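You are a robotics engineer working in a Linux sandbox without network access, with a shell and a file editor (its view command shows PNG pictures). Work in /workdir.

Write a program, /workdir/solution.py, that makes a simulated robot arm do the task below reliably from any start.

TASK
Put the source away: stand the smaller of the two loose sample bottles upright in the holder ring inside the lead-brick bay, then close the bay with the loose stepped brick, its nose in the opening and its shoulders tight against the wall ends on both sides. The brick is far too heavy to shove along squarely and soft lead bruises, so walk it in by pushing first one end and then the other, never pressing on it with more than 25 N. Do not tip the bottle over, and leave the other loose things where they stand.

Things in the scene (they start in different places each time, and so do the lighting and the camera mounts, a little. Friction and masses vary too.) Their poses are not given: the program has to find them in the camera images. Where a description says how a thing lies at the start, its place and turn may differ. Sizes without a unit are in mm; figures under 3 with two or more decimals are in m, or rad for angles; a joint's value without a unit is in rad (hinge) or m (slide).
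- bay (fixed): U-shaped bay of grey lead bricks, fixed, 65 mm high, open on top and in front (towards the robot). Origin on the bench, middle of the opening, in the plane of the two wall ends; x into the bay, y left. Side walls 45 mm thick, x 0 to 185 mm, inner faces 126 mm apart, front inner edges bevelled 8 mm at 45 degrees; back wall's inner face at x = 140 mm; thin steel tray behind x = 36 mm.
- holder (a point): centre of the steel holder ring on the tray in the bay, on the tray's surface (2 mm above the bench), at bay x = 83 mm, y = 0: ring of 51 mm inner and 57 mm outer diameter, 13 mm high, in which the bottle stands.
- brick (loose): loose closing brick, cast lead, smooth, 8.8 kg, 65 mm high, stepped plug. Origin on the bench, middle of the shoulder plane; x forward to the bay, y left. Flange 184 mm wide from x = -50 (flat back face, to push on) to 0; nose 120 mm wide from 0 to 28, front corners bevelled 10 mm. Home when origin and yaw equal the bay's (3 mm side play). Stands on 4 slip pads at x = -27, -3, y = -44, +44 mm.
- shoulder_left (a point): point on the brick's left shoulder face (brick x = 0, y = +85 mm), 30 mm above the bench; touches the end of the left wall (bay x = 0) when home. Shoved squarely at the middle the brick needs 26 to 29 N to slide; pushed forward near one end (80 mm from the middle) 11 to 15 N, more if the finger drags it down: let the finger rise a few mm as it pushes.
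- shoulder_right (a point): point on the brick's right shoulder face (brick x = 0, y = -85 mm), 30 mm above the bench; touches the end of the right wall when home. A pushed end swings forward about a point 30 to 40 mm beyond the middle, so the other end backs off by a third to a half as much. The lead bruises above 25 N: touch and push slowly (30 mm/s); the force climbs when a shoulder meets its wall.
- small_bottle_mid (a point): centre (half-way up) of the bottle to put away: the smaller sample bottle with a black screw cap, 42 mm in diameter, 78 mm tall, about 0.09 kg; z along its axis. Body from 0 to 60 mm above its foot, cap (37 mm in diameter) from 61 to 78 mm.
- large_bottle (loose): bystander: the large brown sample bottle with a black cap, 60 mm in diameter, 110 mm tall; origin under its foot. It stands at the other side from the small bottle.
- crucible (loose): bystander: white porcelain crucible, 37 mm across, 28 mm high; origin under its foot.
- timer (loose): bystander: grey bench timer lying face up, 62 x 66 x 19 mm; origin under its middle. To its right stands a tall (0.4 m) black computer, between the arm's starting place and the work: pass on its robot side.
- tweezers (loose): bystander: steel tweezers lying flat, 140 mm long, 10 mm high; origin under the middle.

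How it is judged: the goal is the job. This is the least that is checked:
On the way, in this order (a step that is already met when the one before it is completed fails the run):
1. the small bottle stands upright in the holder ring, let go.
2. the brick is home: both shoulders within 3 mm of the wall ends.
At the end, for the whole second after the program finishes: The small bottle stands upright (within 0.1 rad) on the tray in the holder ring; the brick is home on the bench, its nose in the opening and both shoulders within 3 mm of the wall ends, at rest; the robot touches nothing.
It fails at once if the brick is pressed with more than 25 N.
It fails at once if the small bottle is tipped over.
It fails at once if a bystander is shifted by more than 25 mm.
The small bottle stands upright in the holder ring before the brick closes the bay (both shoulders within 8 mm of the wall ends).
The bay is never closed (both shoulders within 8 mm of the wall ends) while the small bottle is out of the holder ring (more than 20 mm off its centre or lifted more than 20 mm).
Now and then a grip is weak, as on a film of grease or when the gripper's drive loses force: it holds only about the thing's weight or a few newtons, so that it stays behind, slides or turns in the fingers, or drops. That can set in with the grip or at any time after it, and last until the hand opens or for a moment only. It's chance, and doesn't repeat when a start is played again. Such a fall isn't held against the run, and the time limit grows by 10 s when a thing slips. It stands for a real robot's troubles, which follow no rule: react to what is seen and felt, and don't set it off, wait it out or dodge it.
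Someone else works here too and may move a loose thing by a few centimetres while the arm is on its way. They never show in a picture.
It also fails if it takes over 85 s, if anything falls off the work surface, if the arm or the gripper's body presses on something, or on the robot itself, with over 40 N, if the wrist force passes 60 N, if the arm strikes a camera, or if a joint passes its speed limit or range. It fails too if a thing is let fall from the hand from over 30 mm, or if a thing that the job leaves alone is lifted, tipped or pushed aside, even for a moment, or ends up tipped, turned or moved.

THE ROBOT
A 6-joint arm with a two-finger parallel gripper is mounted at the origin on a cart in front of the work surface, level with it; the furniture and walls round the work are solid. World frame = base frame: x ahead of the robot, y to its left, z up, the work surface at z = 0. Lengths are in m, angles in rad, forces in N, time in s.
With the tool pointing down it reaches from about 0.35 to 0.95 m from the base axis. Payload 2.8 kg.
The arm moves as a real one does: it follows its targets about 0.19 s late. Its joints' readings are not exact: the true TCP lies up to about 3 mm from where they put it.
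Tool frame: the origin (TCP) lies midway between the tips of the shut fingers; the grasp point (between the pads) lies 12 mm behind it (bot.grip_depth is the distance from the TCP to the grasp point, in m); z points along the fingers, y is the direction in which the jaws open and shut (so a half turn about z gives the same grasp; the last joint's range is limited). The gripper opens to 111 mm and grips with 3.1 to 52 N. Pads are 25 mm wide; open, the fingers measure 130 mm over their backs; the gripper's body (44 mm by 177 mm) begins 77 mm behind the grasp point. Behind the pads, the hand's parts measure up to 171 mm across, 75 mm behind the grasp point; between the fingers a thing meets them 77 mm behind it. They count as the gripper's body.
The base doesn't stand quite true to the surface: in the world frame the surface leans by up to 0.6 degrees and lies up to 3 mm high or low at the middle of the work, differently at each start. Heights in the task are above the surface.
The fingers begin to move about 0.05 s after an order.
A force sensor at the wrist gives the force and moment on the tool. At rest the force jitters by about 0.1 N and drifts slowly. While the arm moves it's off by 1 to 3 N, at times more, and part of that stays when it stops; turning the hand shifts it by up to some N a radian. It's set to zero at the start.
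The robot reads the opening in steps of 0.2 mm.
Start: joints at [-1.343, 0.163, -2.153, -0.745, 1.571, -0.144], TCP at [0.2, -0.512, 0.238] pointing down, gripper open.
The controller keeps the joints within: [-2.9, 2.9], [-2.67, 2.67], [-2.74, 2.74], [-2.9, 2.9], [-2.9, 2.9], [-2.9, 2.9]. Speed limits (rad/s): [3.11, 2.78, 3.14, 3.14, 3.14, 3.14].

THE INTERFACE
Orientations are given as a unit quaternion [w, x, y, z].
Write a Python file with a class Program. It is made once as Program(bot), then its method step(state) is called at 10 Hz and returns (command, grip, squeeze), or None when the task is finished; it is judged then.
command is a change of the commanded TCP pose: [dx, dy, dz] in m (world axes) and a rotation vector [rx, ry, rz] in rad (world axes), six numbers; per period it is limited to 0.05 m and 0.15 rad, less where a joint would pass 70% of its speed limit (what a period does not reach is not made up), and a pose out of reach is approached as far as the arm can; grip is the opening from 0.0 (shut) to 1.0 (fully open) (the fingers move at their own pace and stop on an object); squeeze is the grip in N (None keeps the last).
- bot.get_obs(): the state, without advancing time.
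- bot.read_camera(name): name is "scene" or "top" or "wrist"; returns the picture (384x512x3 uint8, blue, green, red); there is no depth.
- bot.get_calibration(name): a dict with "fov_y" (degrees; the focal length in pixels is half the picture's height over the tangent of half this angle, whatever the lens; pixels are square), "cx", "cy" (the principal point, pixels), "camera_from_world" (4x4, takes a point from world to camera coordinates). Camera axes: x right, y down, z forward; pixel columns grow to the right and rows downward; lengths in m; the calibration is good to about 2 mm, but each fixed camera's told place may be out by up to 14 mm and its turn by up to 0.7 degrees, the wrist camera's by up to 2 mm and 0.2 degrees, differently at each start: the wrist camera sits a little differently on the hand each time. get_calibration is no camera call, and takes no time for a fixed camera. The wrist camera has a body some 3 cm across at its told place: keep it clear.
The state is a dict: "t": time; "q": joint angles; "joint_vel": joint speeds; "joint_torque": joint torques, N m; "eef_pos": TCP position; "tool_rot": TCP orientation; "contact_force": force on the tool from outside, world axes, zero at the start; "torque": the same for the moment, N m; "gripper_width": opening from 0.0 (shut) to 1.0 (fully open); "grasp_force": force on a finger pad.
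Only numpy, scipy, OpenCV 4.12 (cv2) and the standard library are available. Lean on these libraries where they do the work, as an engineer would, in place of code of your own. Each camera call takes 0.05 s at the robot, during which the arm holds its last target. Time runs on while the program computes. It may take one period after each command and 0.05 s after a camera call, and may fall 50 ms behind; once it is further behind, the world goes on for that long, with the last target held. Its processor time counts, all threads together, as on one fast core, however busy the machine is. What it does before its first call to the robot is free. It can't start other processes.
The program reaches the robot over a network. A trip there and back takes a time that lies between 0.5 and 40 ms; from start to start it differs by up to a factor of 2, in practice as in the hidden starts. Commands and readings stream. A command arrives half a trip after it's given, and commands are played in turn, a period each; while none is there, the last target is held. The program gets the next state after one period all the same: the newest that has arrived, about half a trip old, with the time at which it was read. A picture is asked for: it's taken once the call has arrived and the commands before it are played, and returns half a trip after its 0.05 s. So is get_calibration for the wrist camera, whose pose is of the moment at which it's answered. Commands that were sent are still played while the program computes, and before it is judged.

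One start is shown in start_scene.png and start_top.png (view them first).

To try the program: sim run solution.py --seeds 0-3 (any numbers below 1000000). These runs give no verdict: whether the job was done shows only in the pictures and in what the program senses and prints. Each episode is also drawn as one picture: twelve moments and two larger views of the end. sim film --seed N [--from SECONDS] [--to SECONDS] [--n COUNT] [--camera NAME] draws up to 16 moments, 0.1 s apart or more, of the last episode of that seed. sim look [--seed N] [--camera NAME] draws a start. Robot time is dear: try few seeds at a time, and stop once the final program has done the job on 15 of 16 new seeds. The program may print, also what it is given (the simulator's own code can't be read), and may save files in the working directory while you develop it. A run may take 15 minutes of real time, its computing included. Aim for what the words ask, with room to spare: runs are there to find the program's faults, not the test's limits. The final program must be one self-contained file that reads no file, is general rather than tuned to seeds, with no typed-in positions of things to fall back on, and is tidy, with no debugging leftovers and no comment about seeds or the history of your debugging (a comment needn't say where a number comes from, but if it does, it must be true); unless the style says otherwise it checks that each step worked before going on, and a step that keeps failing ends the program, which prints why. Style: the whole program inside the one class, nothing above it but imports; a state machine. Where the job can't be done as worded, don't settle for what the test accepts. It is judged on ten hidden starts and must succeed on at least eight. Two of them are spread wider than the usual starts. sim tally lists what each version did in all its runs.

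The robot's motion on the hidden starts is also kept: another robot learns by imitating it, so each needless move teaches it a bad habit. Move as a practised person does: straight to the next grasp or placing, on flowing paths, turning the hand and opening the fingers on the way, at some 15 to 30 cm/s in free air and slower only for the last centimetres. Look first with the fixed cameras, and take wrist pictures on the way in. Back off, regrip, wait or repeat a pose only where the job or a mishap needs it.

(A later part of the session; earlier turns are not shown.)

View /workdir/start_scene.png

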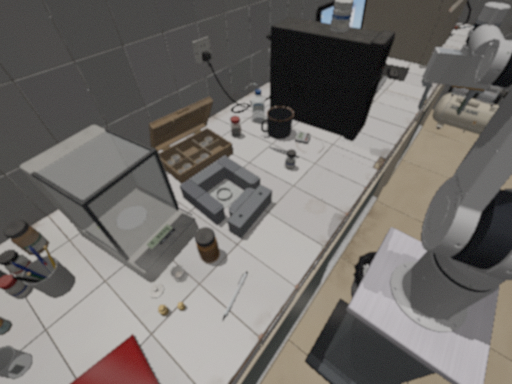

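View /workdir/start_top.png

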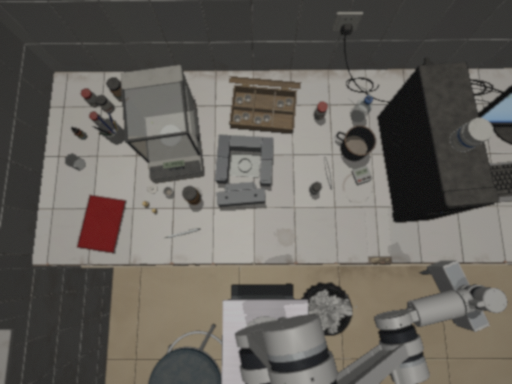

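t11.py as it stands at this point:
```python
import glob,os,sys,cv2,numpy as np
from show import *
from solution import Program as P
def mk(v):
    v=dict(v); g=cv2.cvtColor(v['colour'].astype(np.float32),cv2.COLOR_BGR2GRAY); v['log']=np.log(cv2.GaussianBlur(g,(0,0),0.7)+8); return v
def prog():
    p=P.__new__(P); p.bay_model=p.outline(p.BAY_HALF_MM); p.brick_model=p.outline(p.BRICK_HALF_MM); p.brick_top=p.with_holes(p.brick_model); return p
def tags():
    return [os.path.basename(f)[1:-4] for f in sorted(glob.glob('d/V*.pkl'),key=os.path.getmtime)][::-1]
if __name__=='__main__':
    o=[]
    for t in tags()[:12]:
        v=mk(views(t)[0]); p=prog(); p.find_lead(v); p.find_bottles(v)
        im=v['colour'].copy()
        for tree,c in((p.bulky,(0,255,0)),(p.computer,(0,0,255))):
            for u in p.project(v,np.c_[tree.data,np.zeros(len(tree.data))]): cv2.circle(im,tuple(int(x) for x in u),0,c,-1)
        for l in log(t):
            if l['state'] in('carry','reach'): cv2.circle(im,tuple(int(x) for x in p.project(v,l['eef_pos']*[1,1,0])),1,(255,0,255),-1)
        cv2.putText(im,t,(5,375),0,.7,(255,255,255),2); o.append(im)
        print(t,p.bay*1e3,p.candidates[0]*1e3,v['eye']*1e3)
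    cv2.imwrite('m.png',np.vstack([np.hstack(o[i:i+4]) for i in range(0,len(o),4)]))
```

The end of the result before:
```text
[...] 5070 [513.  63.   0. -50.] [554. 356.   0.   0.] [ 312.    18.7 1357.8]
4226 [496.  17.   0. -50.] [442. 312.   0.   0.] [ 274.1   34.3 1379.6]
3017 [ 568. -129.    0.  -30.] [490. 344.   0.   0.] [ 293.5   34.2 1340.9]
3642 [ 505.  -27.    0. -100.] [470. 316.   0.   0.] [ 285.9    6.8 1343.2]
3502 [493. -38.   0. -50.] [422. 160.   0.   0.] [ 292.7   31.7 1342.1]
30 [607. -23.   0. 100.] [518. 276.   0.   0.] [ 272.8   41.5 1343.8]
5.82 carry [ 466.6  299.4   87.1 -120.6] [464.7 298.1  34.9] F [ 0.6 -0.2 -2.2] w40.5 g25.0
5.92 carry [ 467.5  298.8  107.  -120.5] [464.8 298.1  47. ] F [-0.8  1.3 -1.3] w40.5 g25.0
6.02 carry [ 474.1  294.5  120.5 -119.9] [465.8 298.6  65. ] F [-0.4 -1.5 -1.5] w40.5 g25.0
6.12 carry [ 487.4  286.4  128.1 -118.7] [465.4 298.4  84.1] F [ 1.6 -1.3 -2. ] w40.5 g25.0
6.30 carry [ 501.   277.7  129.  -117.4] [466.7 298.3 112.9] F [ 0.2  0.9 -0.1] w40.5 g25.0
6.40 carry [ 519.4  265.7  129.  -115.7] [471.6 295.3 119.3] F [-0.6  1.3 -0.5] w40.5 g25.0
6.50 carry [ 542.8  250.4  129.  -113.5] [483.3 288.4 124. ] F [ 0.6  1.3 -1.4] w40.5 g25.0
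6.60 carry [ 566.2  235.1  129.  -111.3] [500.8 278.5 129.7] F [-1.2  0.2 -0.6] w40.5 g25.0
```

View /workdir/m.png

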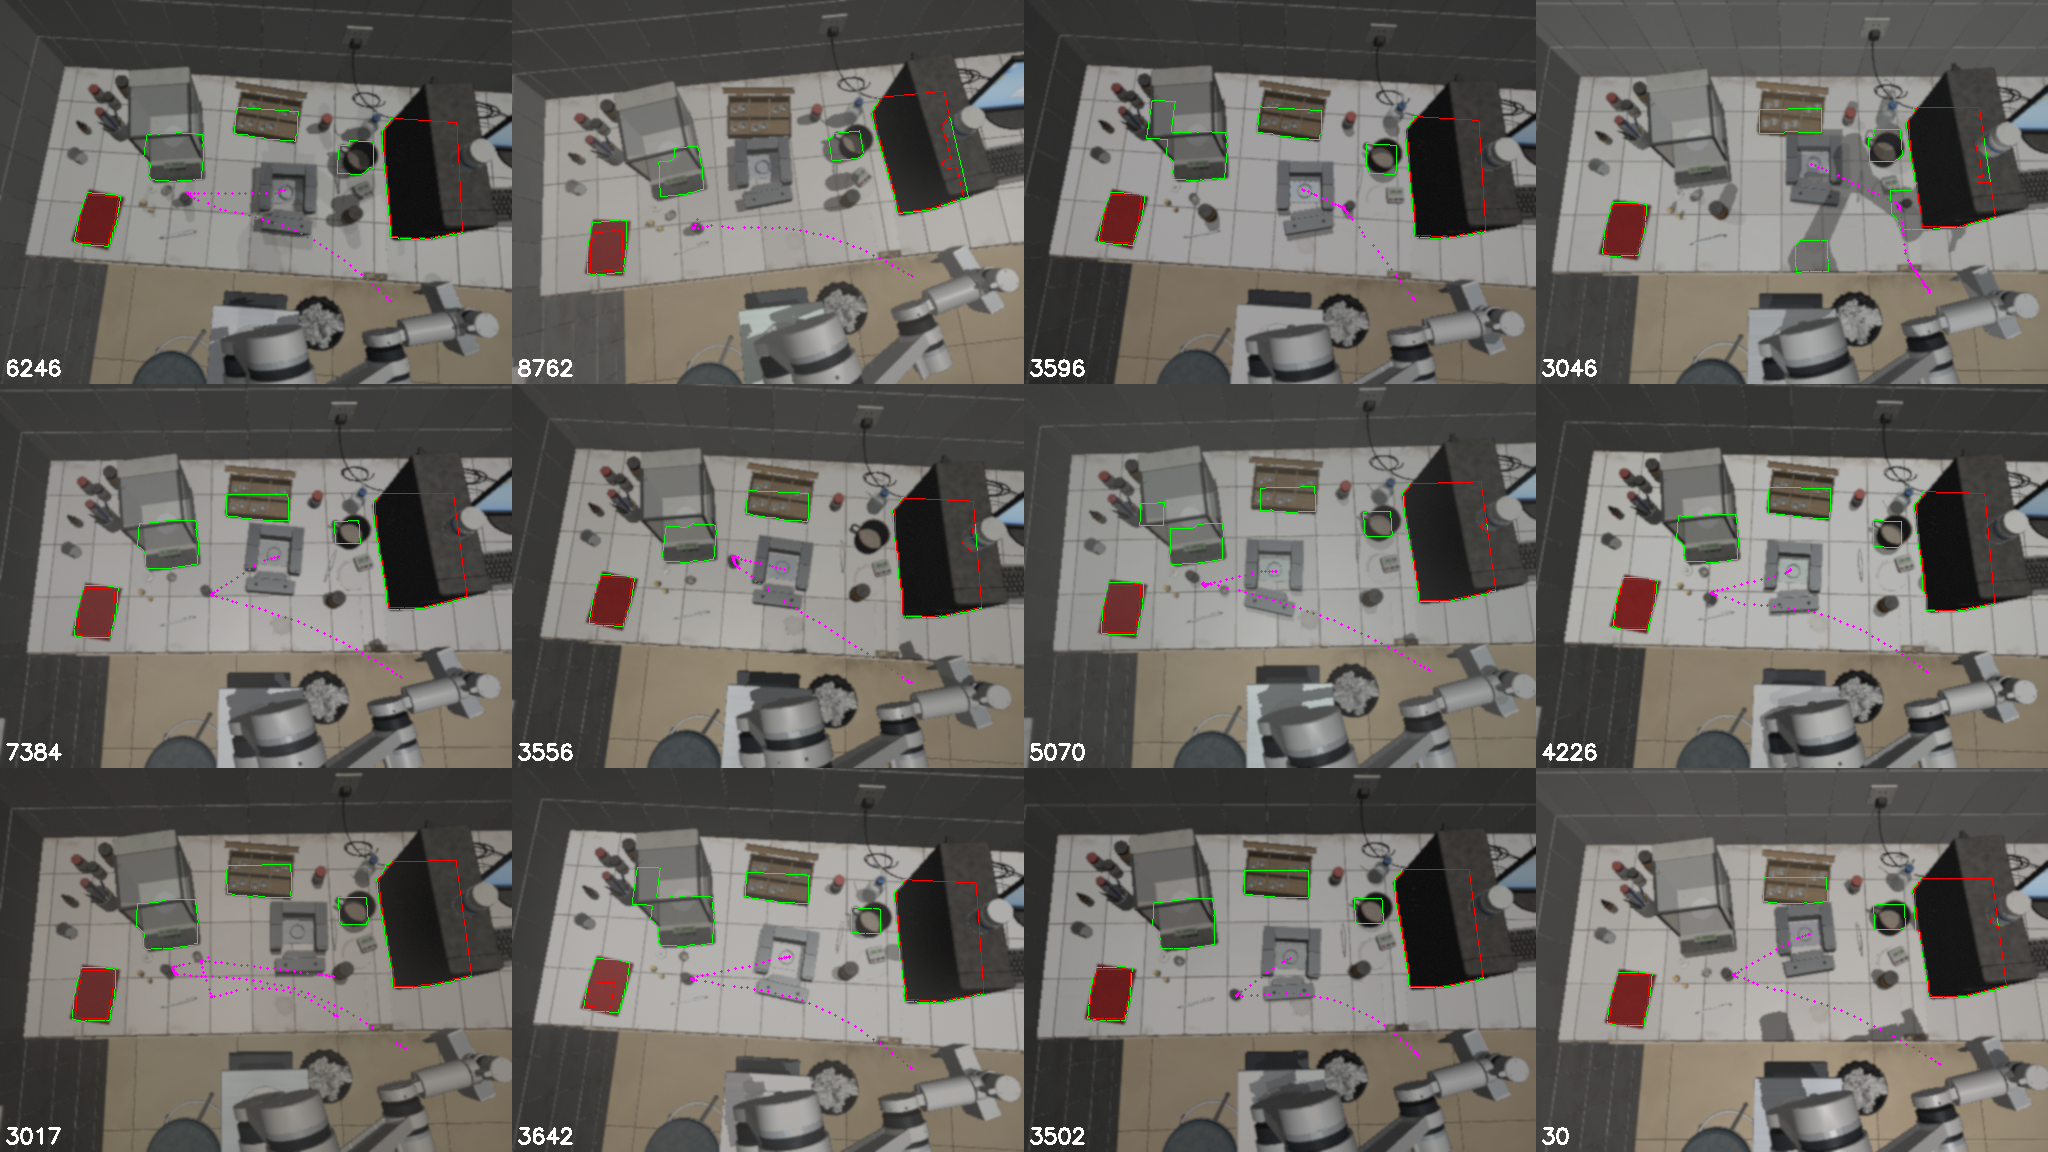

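```bash
cd /workdir && ls; ls d | head -80; cat t9.py; sim tally | tail -30
```

```text
d
dbg.txt
dev.py
ed.py
head0.txt
inj.txt
inj1.py
inj2.py
inj3.py
inj4.py
kin.py
m.png
m2.png
o.txt
pics
probe0.py
probe1.py
short.py
show.py
sol_v1.py
solution.py
start_scene.png
start_top.png
t1.py
t10.py
t11.py
t2.py
t3.py
t4.py
t5.py
t6.py
t7.py
t8.py
t9.py
v.py
vis.txt
vt.py
L1539.pkl
L1803.pkl
L2900.pkl
L30.pkl
L3017.pkl
L3046.pkl
L3406.pkl
L3502.pkl
L3556.pkl
L3596.pkl
L3642.pkl
L4226.pkl
L445.pkl
L48667.pkl
L5070.pkl
L6246.pkl
L7035.pkl
L7384.pkl
L8762.pkl
L8881.pkl
V1.pkl
V1539.pkl
V1803.pkl
V2900.pkl
V30.pkl
V3017.pkl
V3046.pkl
V3406.pkl
V3502.pkl
V3556.pkl
V3596.pkl
V3642.pkl
V4226.pkl
V445.pkl
V48667.pkl
V5070.pkl
V6246.pkl
V7035.pkl
V7384.pkl
V8762.pkl
V8881.pkl
p0_1799224405.57.pkl
p0_1799224461.87.pkl
p0_1799224461.91.pkl
p0_1799224461.93.pkl
p0_1799224462.33.pkl
p0_1799224467.46.pkl
p0_1799224468.39.pkl
p0_1799224469.91.pkl
p0_1799224470.15.pkl
p0_1799224473.61.pkl
p0_1799224474.04.pkl
p0_1799224476.42.pkl
p0_1799224476.43.pkl
p0_1799224479.58.pkl
p0_1799224479.69.pkl
p0_1799224482.81.pkl
p0_1799224483.33.pkl
p0_1799224485.23.pkl
p0_1799224485.52.pkl
p0_1799224487.14.pkl
p1.pkl
from show import *; from v import D
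import types,glob
np.set_printoptions(precision=2)
src=open('solution.py').read().replace("        self.candidates = [","        pk=(score == ndimage.maximum_filter(score, 15))&(score>.1);o=np.argsort(-score[pk])[:3];print([(round(float(a),2),b[:2].round(2).tolist()) for a,b in zip(score[pk][o],plane[pk][o])],end=' ');self.dbg=(bulky,score,inside,beside,around)\n        self.candidates = [")
m=types.ModuleType('m');exec(src,m.__dict__);p=m.Program.__new__(m.Program)
p.bay_model=p.outline(p.BAY_HALF_MM);p.brick_model=p.outline(p.BRICK_HALF_MM)
V=[p.make_view(d['top'][0],d['top'][1],d['top'][1]['camera_from_world']) for d in D]
for t in sys.argv[1:]:
    v=views(t)[0];V.append(p.make_view(v['colour'],{'fov_y':2*np.degrees(np.arctan(192/v['f'])),'cx':v['centre'][0],'cy':v['centre'][1]},v['pose']))
for v in V:
    ok=p.find_lead(v);p.find_bottles(v)
    if not p.candidates: print('NONE');continue
    p.command=np.array([.2,-.512,.238,-1.2]);p.bottle=p.candidates[0];p.plan_reach()
    body = [(0, 0, 0.05), (0, 0.068, 0.03), (0, -0.068, 0.03), (0.075, 0, 0.025)]
    print('yaw %.2f clear %.3f'%(p.grasp_yaw,p.clearance(p.computer,p.path,body)))
cv2.imwrite('m.png',np.vstack([np.clip(a*255.,0,255).astype('u1')[::-1,::-1] for a in p.dbg]))
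versions 1-5: 26 runs
version 6, dev.py: 4 runs, on seeds 1-2,4-5; peak wrist force 19 N, highest fall 0 mm, largest shift of a thing to be left alone 0 mm
version 7, dev.py: 8 runs, on seeds 6-13; peak wrist force 76 N, highest fall 0 mm, largest shift of a thing to be left alone 0 mm
version 8, dev.py: 4 runs, on seeds 7,13-15; peak wrist force 21 N, highest fall 0 mm, largest shift of a thing to be left alone 0 mm
version 9, inj3.py: 1 runs, on seeds 17; peak wrist force 2 N, highest fall 67 mm, largest shift of a thing to be left alone 0 mm
version 10, inj2.py: 1 runs, on seeds 16; peak wrist force 42 N, highest fall 16 mm, largest shift of a thing to be left alone 0 mm
version 11, inj1.py: 1 runs, on seeds 13; peak wrist force 18 N, highest fall 8 mm, largest shift of a thing to be left alone 0 mm
version 12, inj4.py: 2 runs, on seeds 18-19; peak wrist force 22 N, highest fall 0 mm, largest shift of a thing to be left alone 0 mm
version 13, solution.py: 8 runs, on seeds 100-107; peak wrist force 22 N, highest fall 0 mm, largest shift of a thing to be left alone 0 mm
version 14, dev.py: 1 runs, on seeds 106; peak wrist force 0 N, highest fall 0 mm, largest shift of a thing to be left alone 0 mm
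version 15, short.py: 1 runs, on seeds 107; peak wrist force 1 N, highest fall 0 mm, largest shift of a thing to be left alone 0 mm
version 16, dev.py: 4 runs, on seeds 106-107,206-207; peak wrist force 55 N, highest fall 0 mm, largest shift of a thing to be left alone 0 mm
version 17, solution.py as it stands: 8 runs, on seeds 200-207; peak wrist force 55 N, highest fall 0 mm, largest shift of a thing to be left alone 0 mm
```

```bash
cd /workdir && cat v.py | head -20; mkdir -p tops; cat > probe2.py <<'E'
import pickle
class Program:
    def __init__(s,bot): s.bot=bot
    def step(s,st):
        c=s.bot.get_calibration('top')
        pickle.dump((s.bot.read_camera('top'),c),open('/workdir/tops/%d.pkl'%(abs(c['camera_from_world'][0,3])*1e7%1e6),'wb'))
E
sim run probe2.py --seeds 300-359 | grep -v drawn | grep -v peaks | tail -5; ls tops | wc -l
```

```text
import pickle,glob,cv2,numpy as np
D=[pickle.load(open(f,'rb')) for f in sorted(glob.glob('d/p0_*'))]
def ortho(im,cal,z,x0=0.3,x1=0.95,y0=-0.5,y1=0.45,r=0.002):
    X,Y=np.meshgrid(np.arange(x1,x0,-r),np.arange(y1,y0,-r),indexing='ij')
    P=np.stack([X,Y,X*0+z,X*0+1],-1)@cal['camera_from_world'].T
    f=192/np.tan(np.radians(cal['fov_y']/2))
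    return cv2.remap(im,(f*P[...,0]/P[...,2]+cal['cx']).astype('f4'),(f*P[...,1]/P[...,2]+cal['cy']).astype('f4'),cv2.INTER_CUBIC)
if __name__=='__main__':
    o=[ortho(*d['top'],0.065) for d in D]
    cv2.imwrite('m.png',np.vstack([np.hstack(o[i:i+4]) for i in range(0,20,4)]))
    cv2.imwrite('m2.png',np.hstack([ortho(*D[0][n],0.0,0.1,1.1,-0.8,0.6,0.0015) for n in('top','scene')]))
seed 356: ran (1.37 s)
seed 357: ran (1.37 s)
seed 358: ran (1.37 s)
seed 359: ran (1.37 s)
60 run
60
```

```bash
cd /workdir && cat > t12.py <<'E'
from t11 import *
from v import D
import pickle
def allv():
    p=prog()
    V=[mk(views(t)[0]) for t in tags() if views(t)[0]['name']=='top']
    V+=[p.make_view(im,c,c['camera_from_world']) for im,c in [pickle.load(open(f,'rb')) for f in sorted(glob.glob('tops/*'))]+[d['top'] for d in D[::2]]]
    return V
if __name__=='__main__':
    o=[]
    for k,v in enumerate(allv()):
        p=prog(); sc=[]; s0=p.search
        def srch(*a):
            r=s0(*a); sc.append(round(float(r[1]),2)); return r
        p.search=srch
        p.find_lead(v); p.find_bottles(v)
        print(k,p.bay*1e3,np.r_[p.to_local(p.bay,p.brick[:3])[:2],p.brick[3]-p.bay[3]]*1e3,sc[-3:],p.candidates[0][:2]*1e3 if p.candidates else None)
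        plane=p.grid([0.3,-0.55,0.0],(200,330),0.0033)
        im=np.ascontiguousarray(p.sample(v,plane,'colour')[::-1,::-1]); im=(255*(im/255.)**.7).astype('u1')
        def dot(P,c,r=0,z=0):
            P=np.atleast_2d(P); P=v['eye']+(P-v['eye'])*(v['eye'][2]/(v['eye'][2]-P[:,2:]))
            for q in P: cv2.circle(im,(329-int((q[1]+.55)/.0033),199-int((q[0]-.3)/.0033)),r,c,1)
        dot(np.c_[p.bulky.data,np.zeros(p.bulky.n)],(0,255,0))
        dot(p.to_world(p.bay,p.bay_model[0]),(0,255,255)); dot(p.to_world(p.brick,p.brick_model[0]),(255,255,0))
        if p.candidates: dot(p.candidates[0][:3]+[0,0,.078],(255,0,255),10)
        cv2.putText(im,str(k),(5,195),0,.6,(0,0,255),2); o.append(im)
    o+=[o[0]*0]*(-len(o)%48)
    for n,j in enumerate(range(0,len(o),48)):
        cv2.imwrite(f'm{n}.png',np.vstack([np.hstack(o[j+i:j+i+6]) for i in range(0,48,6)]))
E
python3 t12.py
```

View /workdir/m0.png

View /workdir/m1.png

```text
0 [504. -94.   0.  10.] [-34.8  23.8 -30. ] [0.58, 0.66, 0.54] [510. 284.]
1 [814.  25.   0. -80.] [-25.1 -10.  180. ] [0.44, 0.39, 0.48] [458. 268.]
2 [512. -86.   0.  50.] [-35.3  -6.7 150. ] [0.66, 0.76, 0.6] [ 530. -244.]
3 [616. -94.   0. -50.] [-34.7  -5.2 -30. ] [0.5, 0.54, 0.49] [ 518. -428.]
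4 [ 596.  -30.    0. -100.] [-35.1   1.5  -0. ] [0.68, 0.8, 0.75] [514. 216.]
5 [ 532.   -4.    0. -120.] [-31.8  -0.8  30. ] [0.69, 0.79, 0.74] [602. 172.]
6 [513.  63.   0. -50.] [ -38.2    3.6 -180. ] [0.67, 0.75, 0.64] [554. 356.]
7 [496.  17.   0. -50.] [-34.6  -8.2  90. ] [0.61, 0.77, 0.66] [442. 312.]
8 [ 568. -129.    0.  -30.] [-34.9  -2.5  -0. ] [0.61, 0.75, 0.69] [490. 344.]
9 [ 505.  -27.    0. -100.] [-31.5  -4.2 -60. ] [0.53, 0.69, 0.57] [470. 316.]
10 [493. -38.   0. -50.] [-35.5   9.7 120. ] [0.68, 0.79, 0.71] [422. 160.]
11 [607. -23.   0. 100.] [-28.5   3.9  60. ] [0.61, 0.58, 0.72] [518. 276.]
12 [ 477. -105.    0.  -80.] [ -35.5    7.2 -150. ] [0.58, 0.69, 0.6] [502. 332.]
13 [548. -12.   0. -90.] [ -34.3   -7.6 -150. ] [0.68, 0.8, 0.72] [466. 212.]
14 [ 517.  -19.    0. -100.] [-31.5  -4.2 150. ] [0.67, 0.76, 0.68] [518. 224.]
15 [576.  13.   0.  70.] [-29.1  -1.5 -30. ] [0.65, 0.79, 0.71] [ 434. -428.]
16 [609. -49.   0.  90.] [-21.8  12.5  30. ] [0.63, 0.56, 0.58] [ 574. -232.]
17 [572. -93.   0. -10.] [-29.    3.2 -90. ] [0.58, 0.71, 0.56] [ 542. -288.]
18 [585. -46.   0. -70.] [ -28.8   -1.5 -120. ] [0.61, 0.66, 0.72] [ 534. -192.]
19 [589.  -3.   0.  20.] [ -35.    -0.3 -120. ] [0.67, 0.78, 0.76] [ 458. -216.]
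20 [580. -23.   0. -30.] [-29.2   6.6 -60. ] [0.58, 0.71, 0.62] [482. 300.]
21 [576.  40.   0. -50.] [-34.7  -5.2  -0. ] [0.59, 0.75, 0.68] [ 498. -232.]
22 [607. -25.   0. -10.] [-41.    0.1 150. ] [0.59, 0.57, 0.63] [506. 312.]
23 [508. -43.   0. 120.] [ -35.5   -4.8 -150. ] [0.57, 0.73, 0.53] [578. 156.]
24 [573. -43.   0.  50.] [-28.7   4.9  90. ] [0.68, 0.74, 0.69] [ 530. -232.]
25 [ 555. -138.    0.   50.] [-40.   20.5 240. ] [0.59, 0.73, 0.44] [ 430. -408.]
26 [605.  -7.   0.  70.] [ -31.6    4.7 -210. ] [0.55, 0.54, 0.64] [506. 168.]
27 [543.  26.   0.  10.] [-35.1  -9.1  30. ] [0.64, 0.75, 0.63] [550. 196.]
28 [604.  87.   0. -30.] [-31.9  -2.5  90. ] [0.7, 0.76, 0.75] [ 502. -272.]
29 [588. -32.   0. 100.] [-28.2   6.9  30. ] [0.48, 0.44, 0.56] [462. 196.]
30 [508.  32.   0. -30.] [ -35.1    3.4 -150. ] [0.63, 0.74, 0.64] [ 530. -276.]
31 [517.  82.   0. -50.] [ -28.4  -10.9 -120. ] [0.53, 0.68, 0.68] [ 498. -204.]
32 [516.  72.   0. -50.] [-32.2   3.9  30. ] [0.52, 0.64, 0.62] [ 534. -336.]
33 [528.  30.   0. -20.] [-97.5 -25.   -0. ] [0.43, 0.52, 0.59] [ 434. -244.]
34 [517. -11.   0.  30.] [-34.9   2.5 -60. ] [0.71, 0.77, 0.76] [ 542. -192.]
35 [ 561.   92.    0. -100.] [-31.8  -1.2 180. ] [0.64, 0.75, 0.75] [474. 280.]
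36 [564.  68.   0.  90.] [-31.8   1.4  30. ] [0.58, 0.75, 0.69] [ 506. -316.]
37 [493. -21.   0. -80.] [ -32.3    4.4 -150. ] [0.52, 0.64, 0.62] [ 482. -212.]
38 [ 585. -141.    0.  -30.] [-29.2   6.6  30. ] [0.58, 0.71, 0.68] [502. 276.]
39 [ 603. -158.    0.   10.] [-32.1  -6.2  90. ] [0.54, 0.64, 0.71] [534. 316.]
40 [ 593.   45.    0. -100.] [ -31.8   -1.2 -150. ] [0.63, 0.73, 0.73] [394. 172.]
41 [552. -27.   0. -80.] [ -34.8   -1.8 -150. ] [0.55, 0.69, 0.46] [ 394. -324.]
42 [481. -70.   0. -50.] [-32.    0.9  90. ] [0.68, 0.76, 0.65] [514. 296.]
43 [516.  57.   0. 120.] [-28.1   6.4 -30. ] [0.61, 0.71, 0.55] [566. 224.]
44 [ 537.   13.    0. -100.] [-31.2  -7.2  30. ] [0.65, 0.79, 0.64] [ 526. -292.]
45 [541. -27.   0. 100.] [-32.4  -4.8  90. ] [0.59, 0.67, 0.7] [534. 180.]
46 [560.  -4.   0.  10.] [-35.   -3.1 -90. ] [0.65, 0.79, 0.74] [ 530. -268.]
47 [497. -42.   0. -50.] [-46.   39.3 240. ] [0.51, 0.59, 0.54] [ 522. -300.]
48 [557.  51.   0.  20.] [ -29.2   -9.4 -150. ] [0.59, 0.67, 0.62] [558. 268.]
49 [593. -15.   0. -20.] [-32.    0.4  30. ] [0.63, 0.71, 0.73] [ 434. -224.]
50 [501. -95.   0.  50.] [-32.   -0.9  -0. ] [0.6, 0.69, 0.59] [522. 312.]
51 [486.   2.   0. 100.] [-31.8   1.2 -90. ] [0.51, 0.52, 0.49] [ 474. -424.]
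52 [532. -74.   0.  -0.] [ -35.   -6. -180.] [0.65, 0.76, 0.74] [558. 176.]
53 [ 485.  -51.    0. -120.] [-31.1  -6.8  30. ] [0.69, 0.77, 0.71] [446. 252.]
54 [603. -18.   0.  70.] [-32.   -1.3 120. ] [0.54, 0.51, 0.58] [542. 356.]
55 [550.  52.   0.  40.] [-35.3  -6.6  -0. ] [0.57, 0.69, 0.38] [526. 296.]
56 [591. -51.   0. 100.] [-31.5   4.2 120. ] [0.58, 0.72, 0.61] [ 506. -316.]
57 [604. -28.   0.  60.] [ -25.5    7.5 -180. ] [0.51, 0.53, 0.64] [486. 228.]
58 [514. -78.   0.  70.] [-40.6   5.4  60. ] [0.63, 0.7, 0.6] [506. 288.]
59 [ 573. -103.    0.   80.] [ -28.6    4.3 -150. ] [0.63, 0.76, 0.61] [510. 196.]
60 [ 581. -158.    0.  120.] [-31.1   6.8 120. ] [0.58, 0.7, 0.56] [458. 312.]
61 [526.  -3.   0. -70.] [-37.4  -8.1  30. ] [0.56, 0.7, 0.57] [494. 176.]
62 [ 592. -118.    0.  -30.] [-32.3   9.5  90. ] [0.6, 0.74, 0.71] [506. 252.]
63 [577. -13.   0. -70.] [-23.5   7.9 -60. ] [0.54, 0.55, 0.61] [510. 212.]
64 [607. -79.   0. -40.] [-38.1   3.5 180. ] [0.68, 0.72, 0.54] [478. 356.]
65 [528.  11.   0.  10.] [-35.   -3.1  90. ] [0.58, 0.76, 0.67] [478. 300.]
66 [544. -27.   0.  30.] [-32.1  -3.5 -90. ] [0.63, 0.73, 0.59] [542. 260.]
67 [523.  12.   0.  50.] [-37.7   5.4 -90. ] [0.61, 0.73, 0.58] [538. 256.]
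68 [612. -66.   0.  80.] [-32.1  -1.4 -90. ] [0.44, 0.5, 0.72] [ 494. -256.]
69 [574.  35.   0. -70.] [-29.3   4.5 -30. ] [0.48, 0.69, 0.54] [438. 220.]
70 [552.  23.   0.  10.] [-32.1  -6.2 150. ] [0.54, 0.76, 0.69] [382. 184.]
71 [ 592. -104.    0.   70.] [-29.1  -1.5  60. ] [0.47, 0.5, 0.63] [ 486. -244.]
72 [569.  75.   0.  50.] [-31.7   5.1 -90. ] [0.65, 0.79, 0.74] [ 574. -184.]
73 [564. -83.   0. 100.] [-34.5   4.5  -0. ] [0.67, 0.76, 0.71] [ 438. -212.]
74 [505. -54.   0. -50.] [-30.5 -29.1  60. ] [0.54, 0.63, 0.66] [442. 200.]
75 [ 580. -128.    0.   10.] [-32.   -3.2  60. ] [0.6, 0.77, 0.73] [ 622. -280.]
76 [564.   5.   0.  50.] [ -37.7    5.4 -150. ] [0.59, 0.69, 0.62] [518. 184.]
77 [572. -83.   0. -70.] [-29.7  10.4  60. ] [0.65, 0.74, 0.65] [ 598. -268.]
78 [583. -63.   0.  50.] [-35.   -0.7  30. ] [0.66, 0.75, 0.67] [578. 160.]
79 [600.   9.   0.  70.] [-25.8   1.3  30. ] [0.48, 0.45, 0.64] [454. 148.]
80 [ 528.   -4.    0. -130.] [-32.5   5.3  90. ] [0.63, 0.77, 0.72] [ 574. -304.]
81 [577. -39.   0. 100.] [-29.1  -2.1 -30. ] [0.62, 0.68, 0.72] [514. 216.]
82 [ 614.   17.    0. -110.] [-40.7  -2.  -90. ] [0.54, 0.54, 0.71] [518. 268.]
83 [572. -93.   0. -10.] [-29.    3.2 -90. ] [0.58, 0.71, 0.57] [ 542. -288.]
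84 [493. -38.   0. -50.] [-35.5   9.7 120. ] [0.68, 0.79, 0.71] [422. 160.]
85 [ 517.  -19.    0. -100.] [-31.5  -4.2 150. ] [0.67, 0.76, 0.68] [518. 224.]
86 [ 477. -105.    0.  -80.] [ -35.8   10.2 -120. ] [0.59, 0.69, 0.6] [502. 332.]
87 [513.  63.   0. -50.] [ -38.2    3.6 -180. ] [0.67, 0.75, 0.64] [554. 356.]
88 [496.  17.   0. -50.] [-34.6  -8.2  90. ] [0.61, 0.77, 0.66] [442. 312.]
89 [ 532.   -4.    0. -120.] [-31.8  -0.8  30. ] [0.69, 0.79, 0.74] [602. 172.]
```

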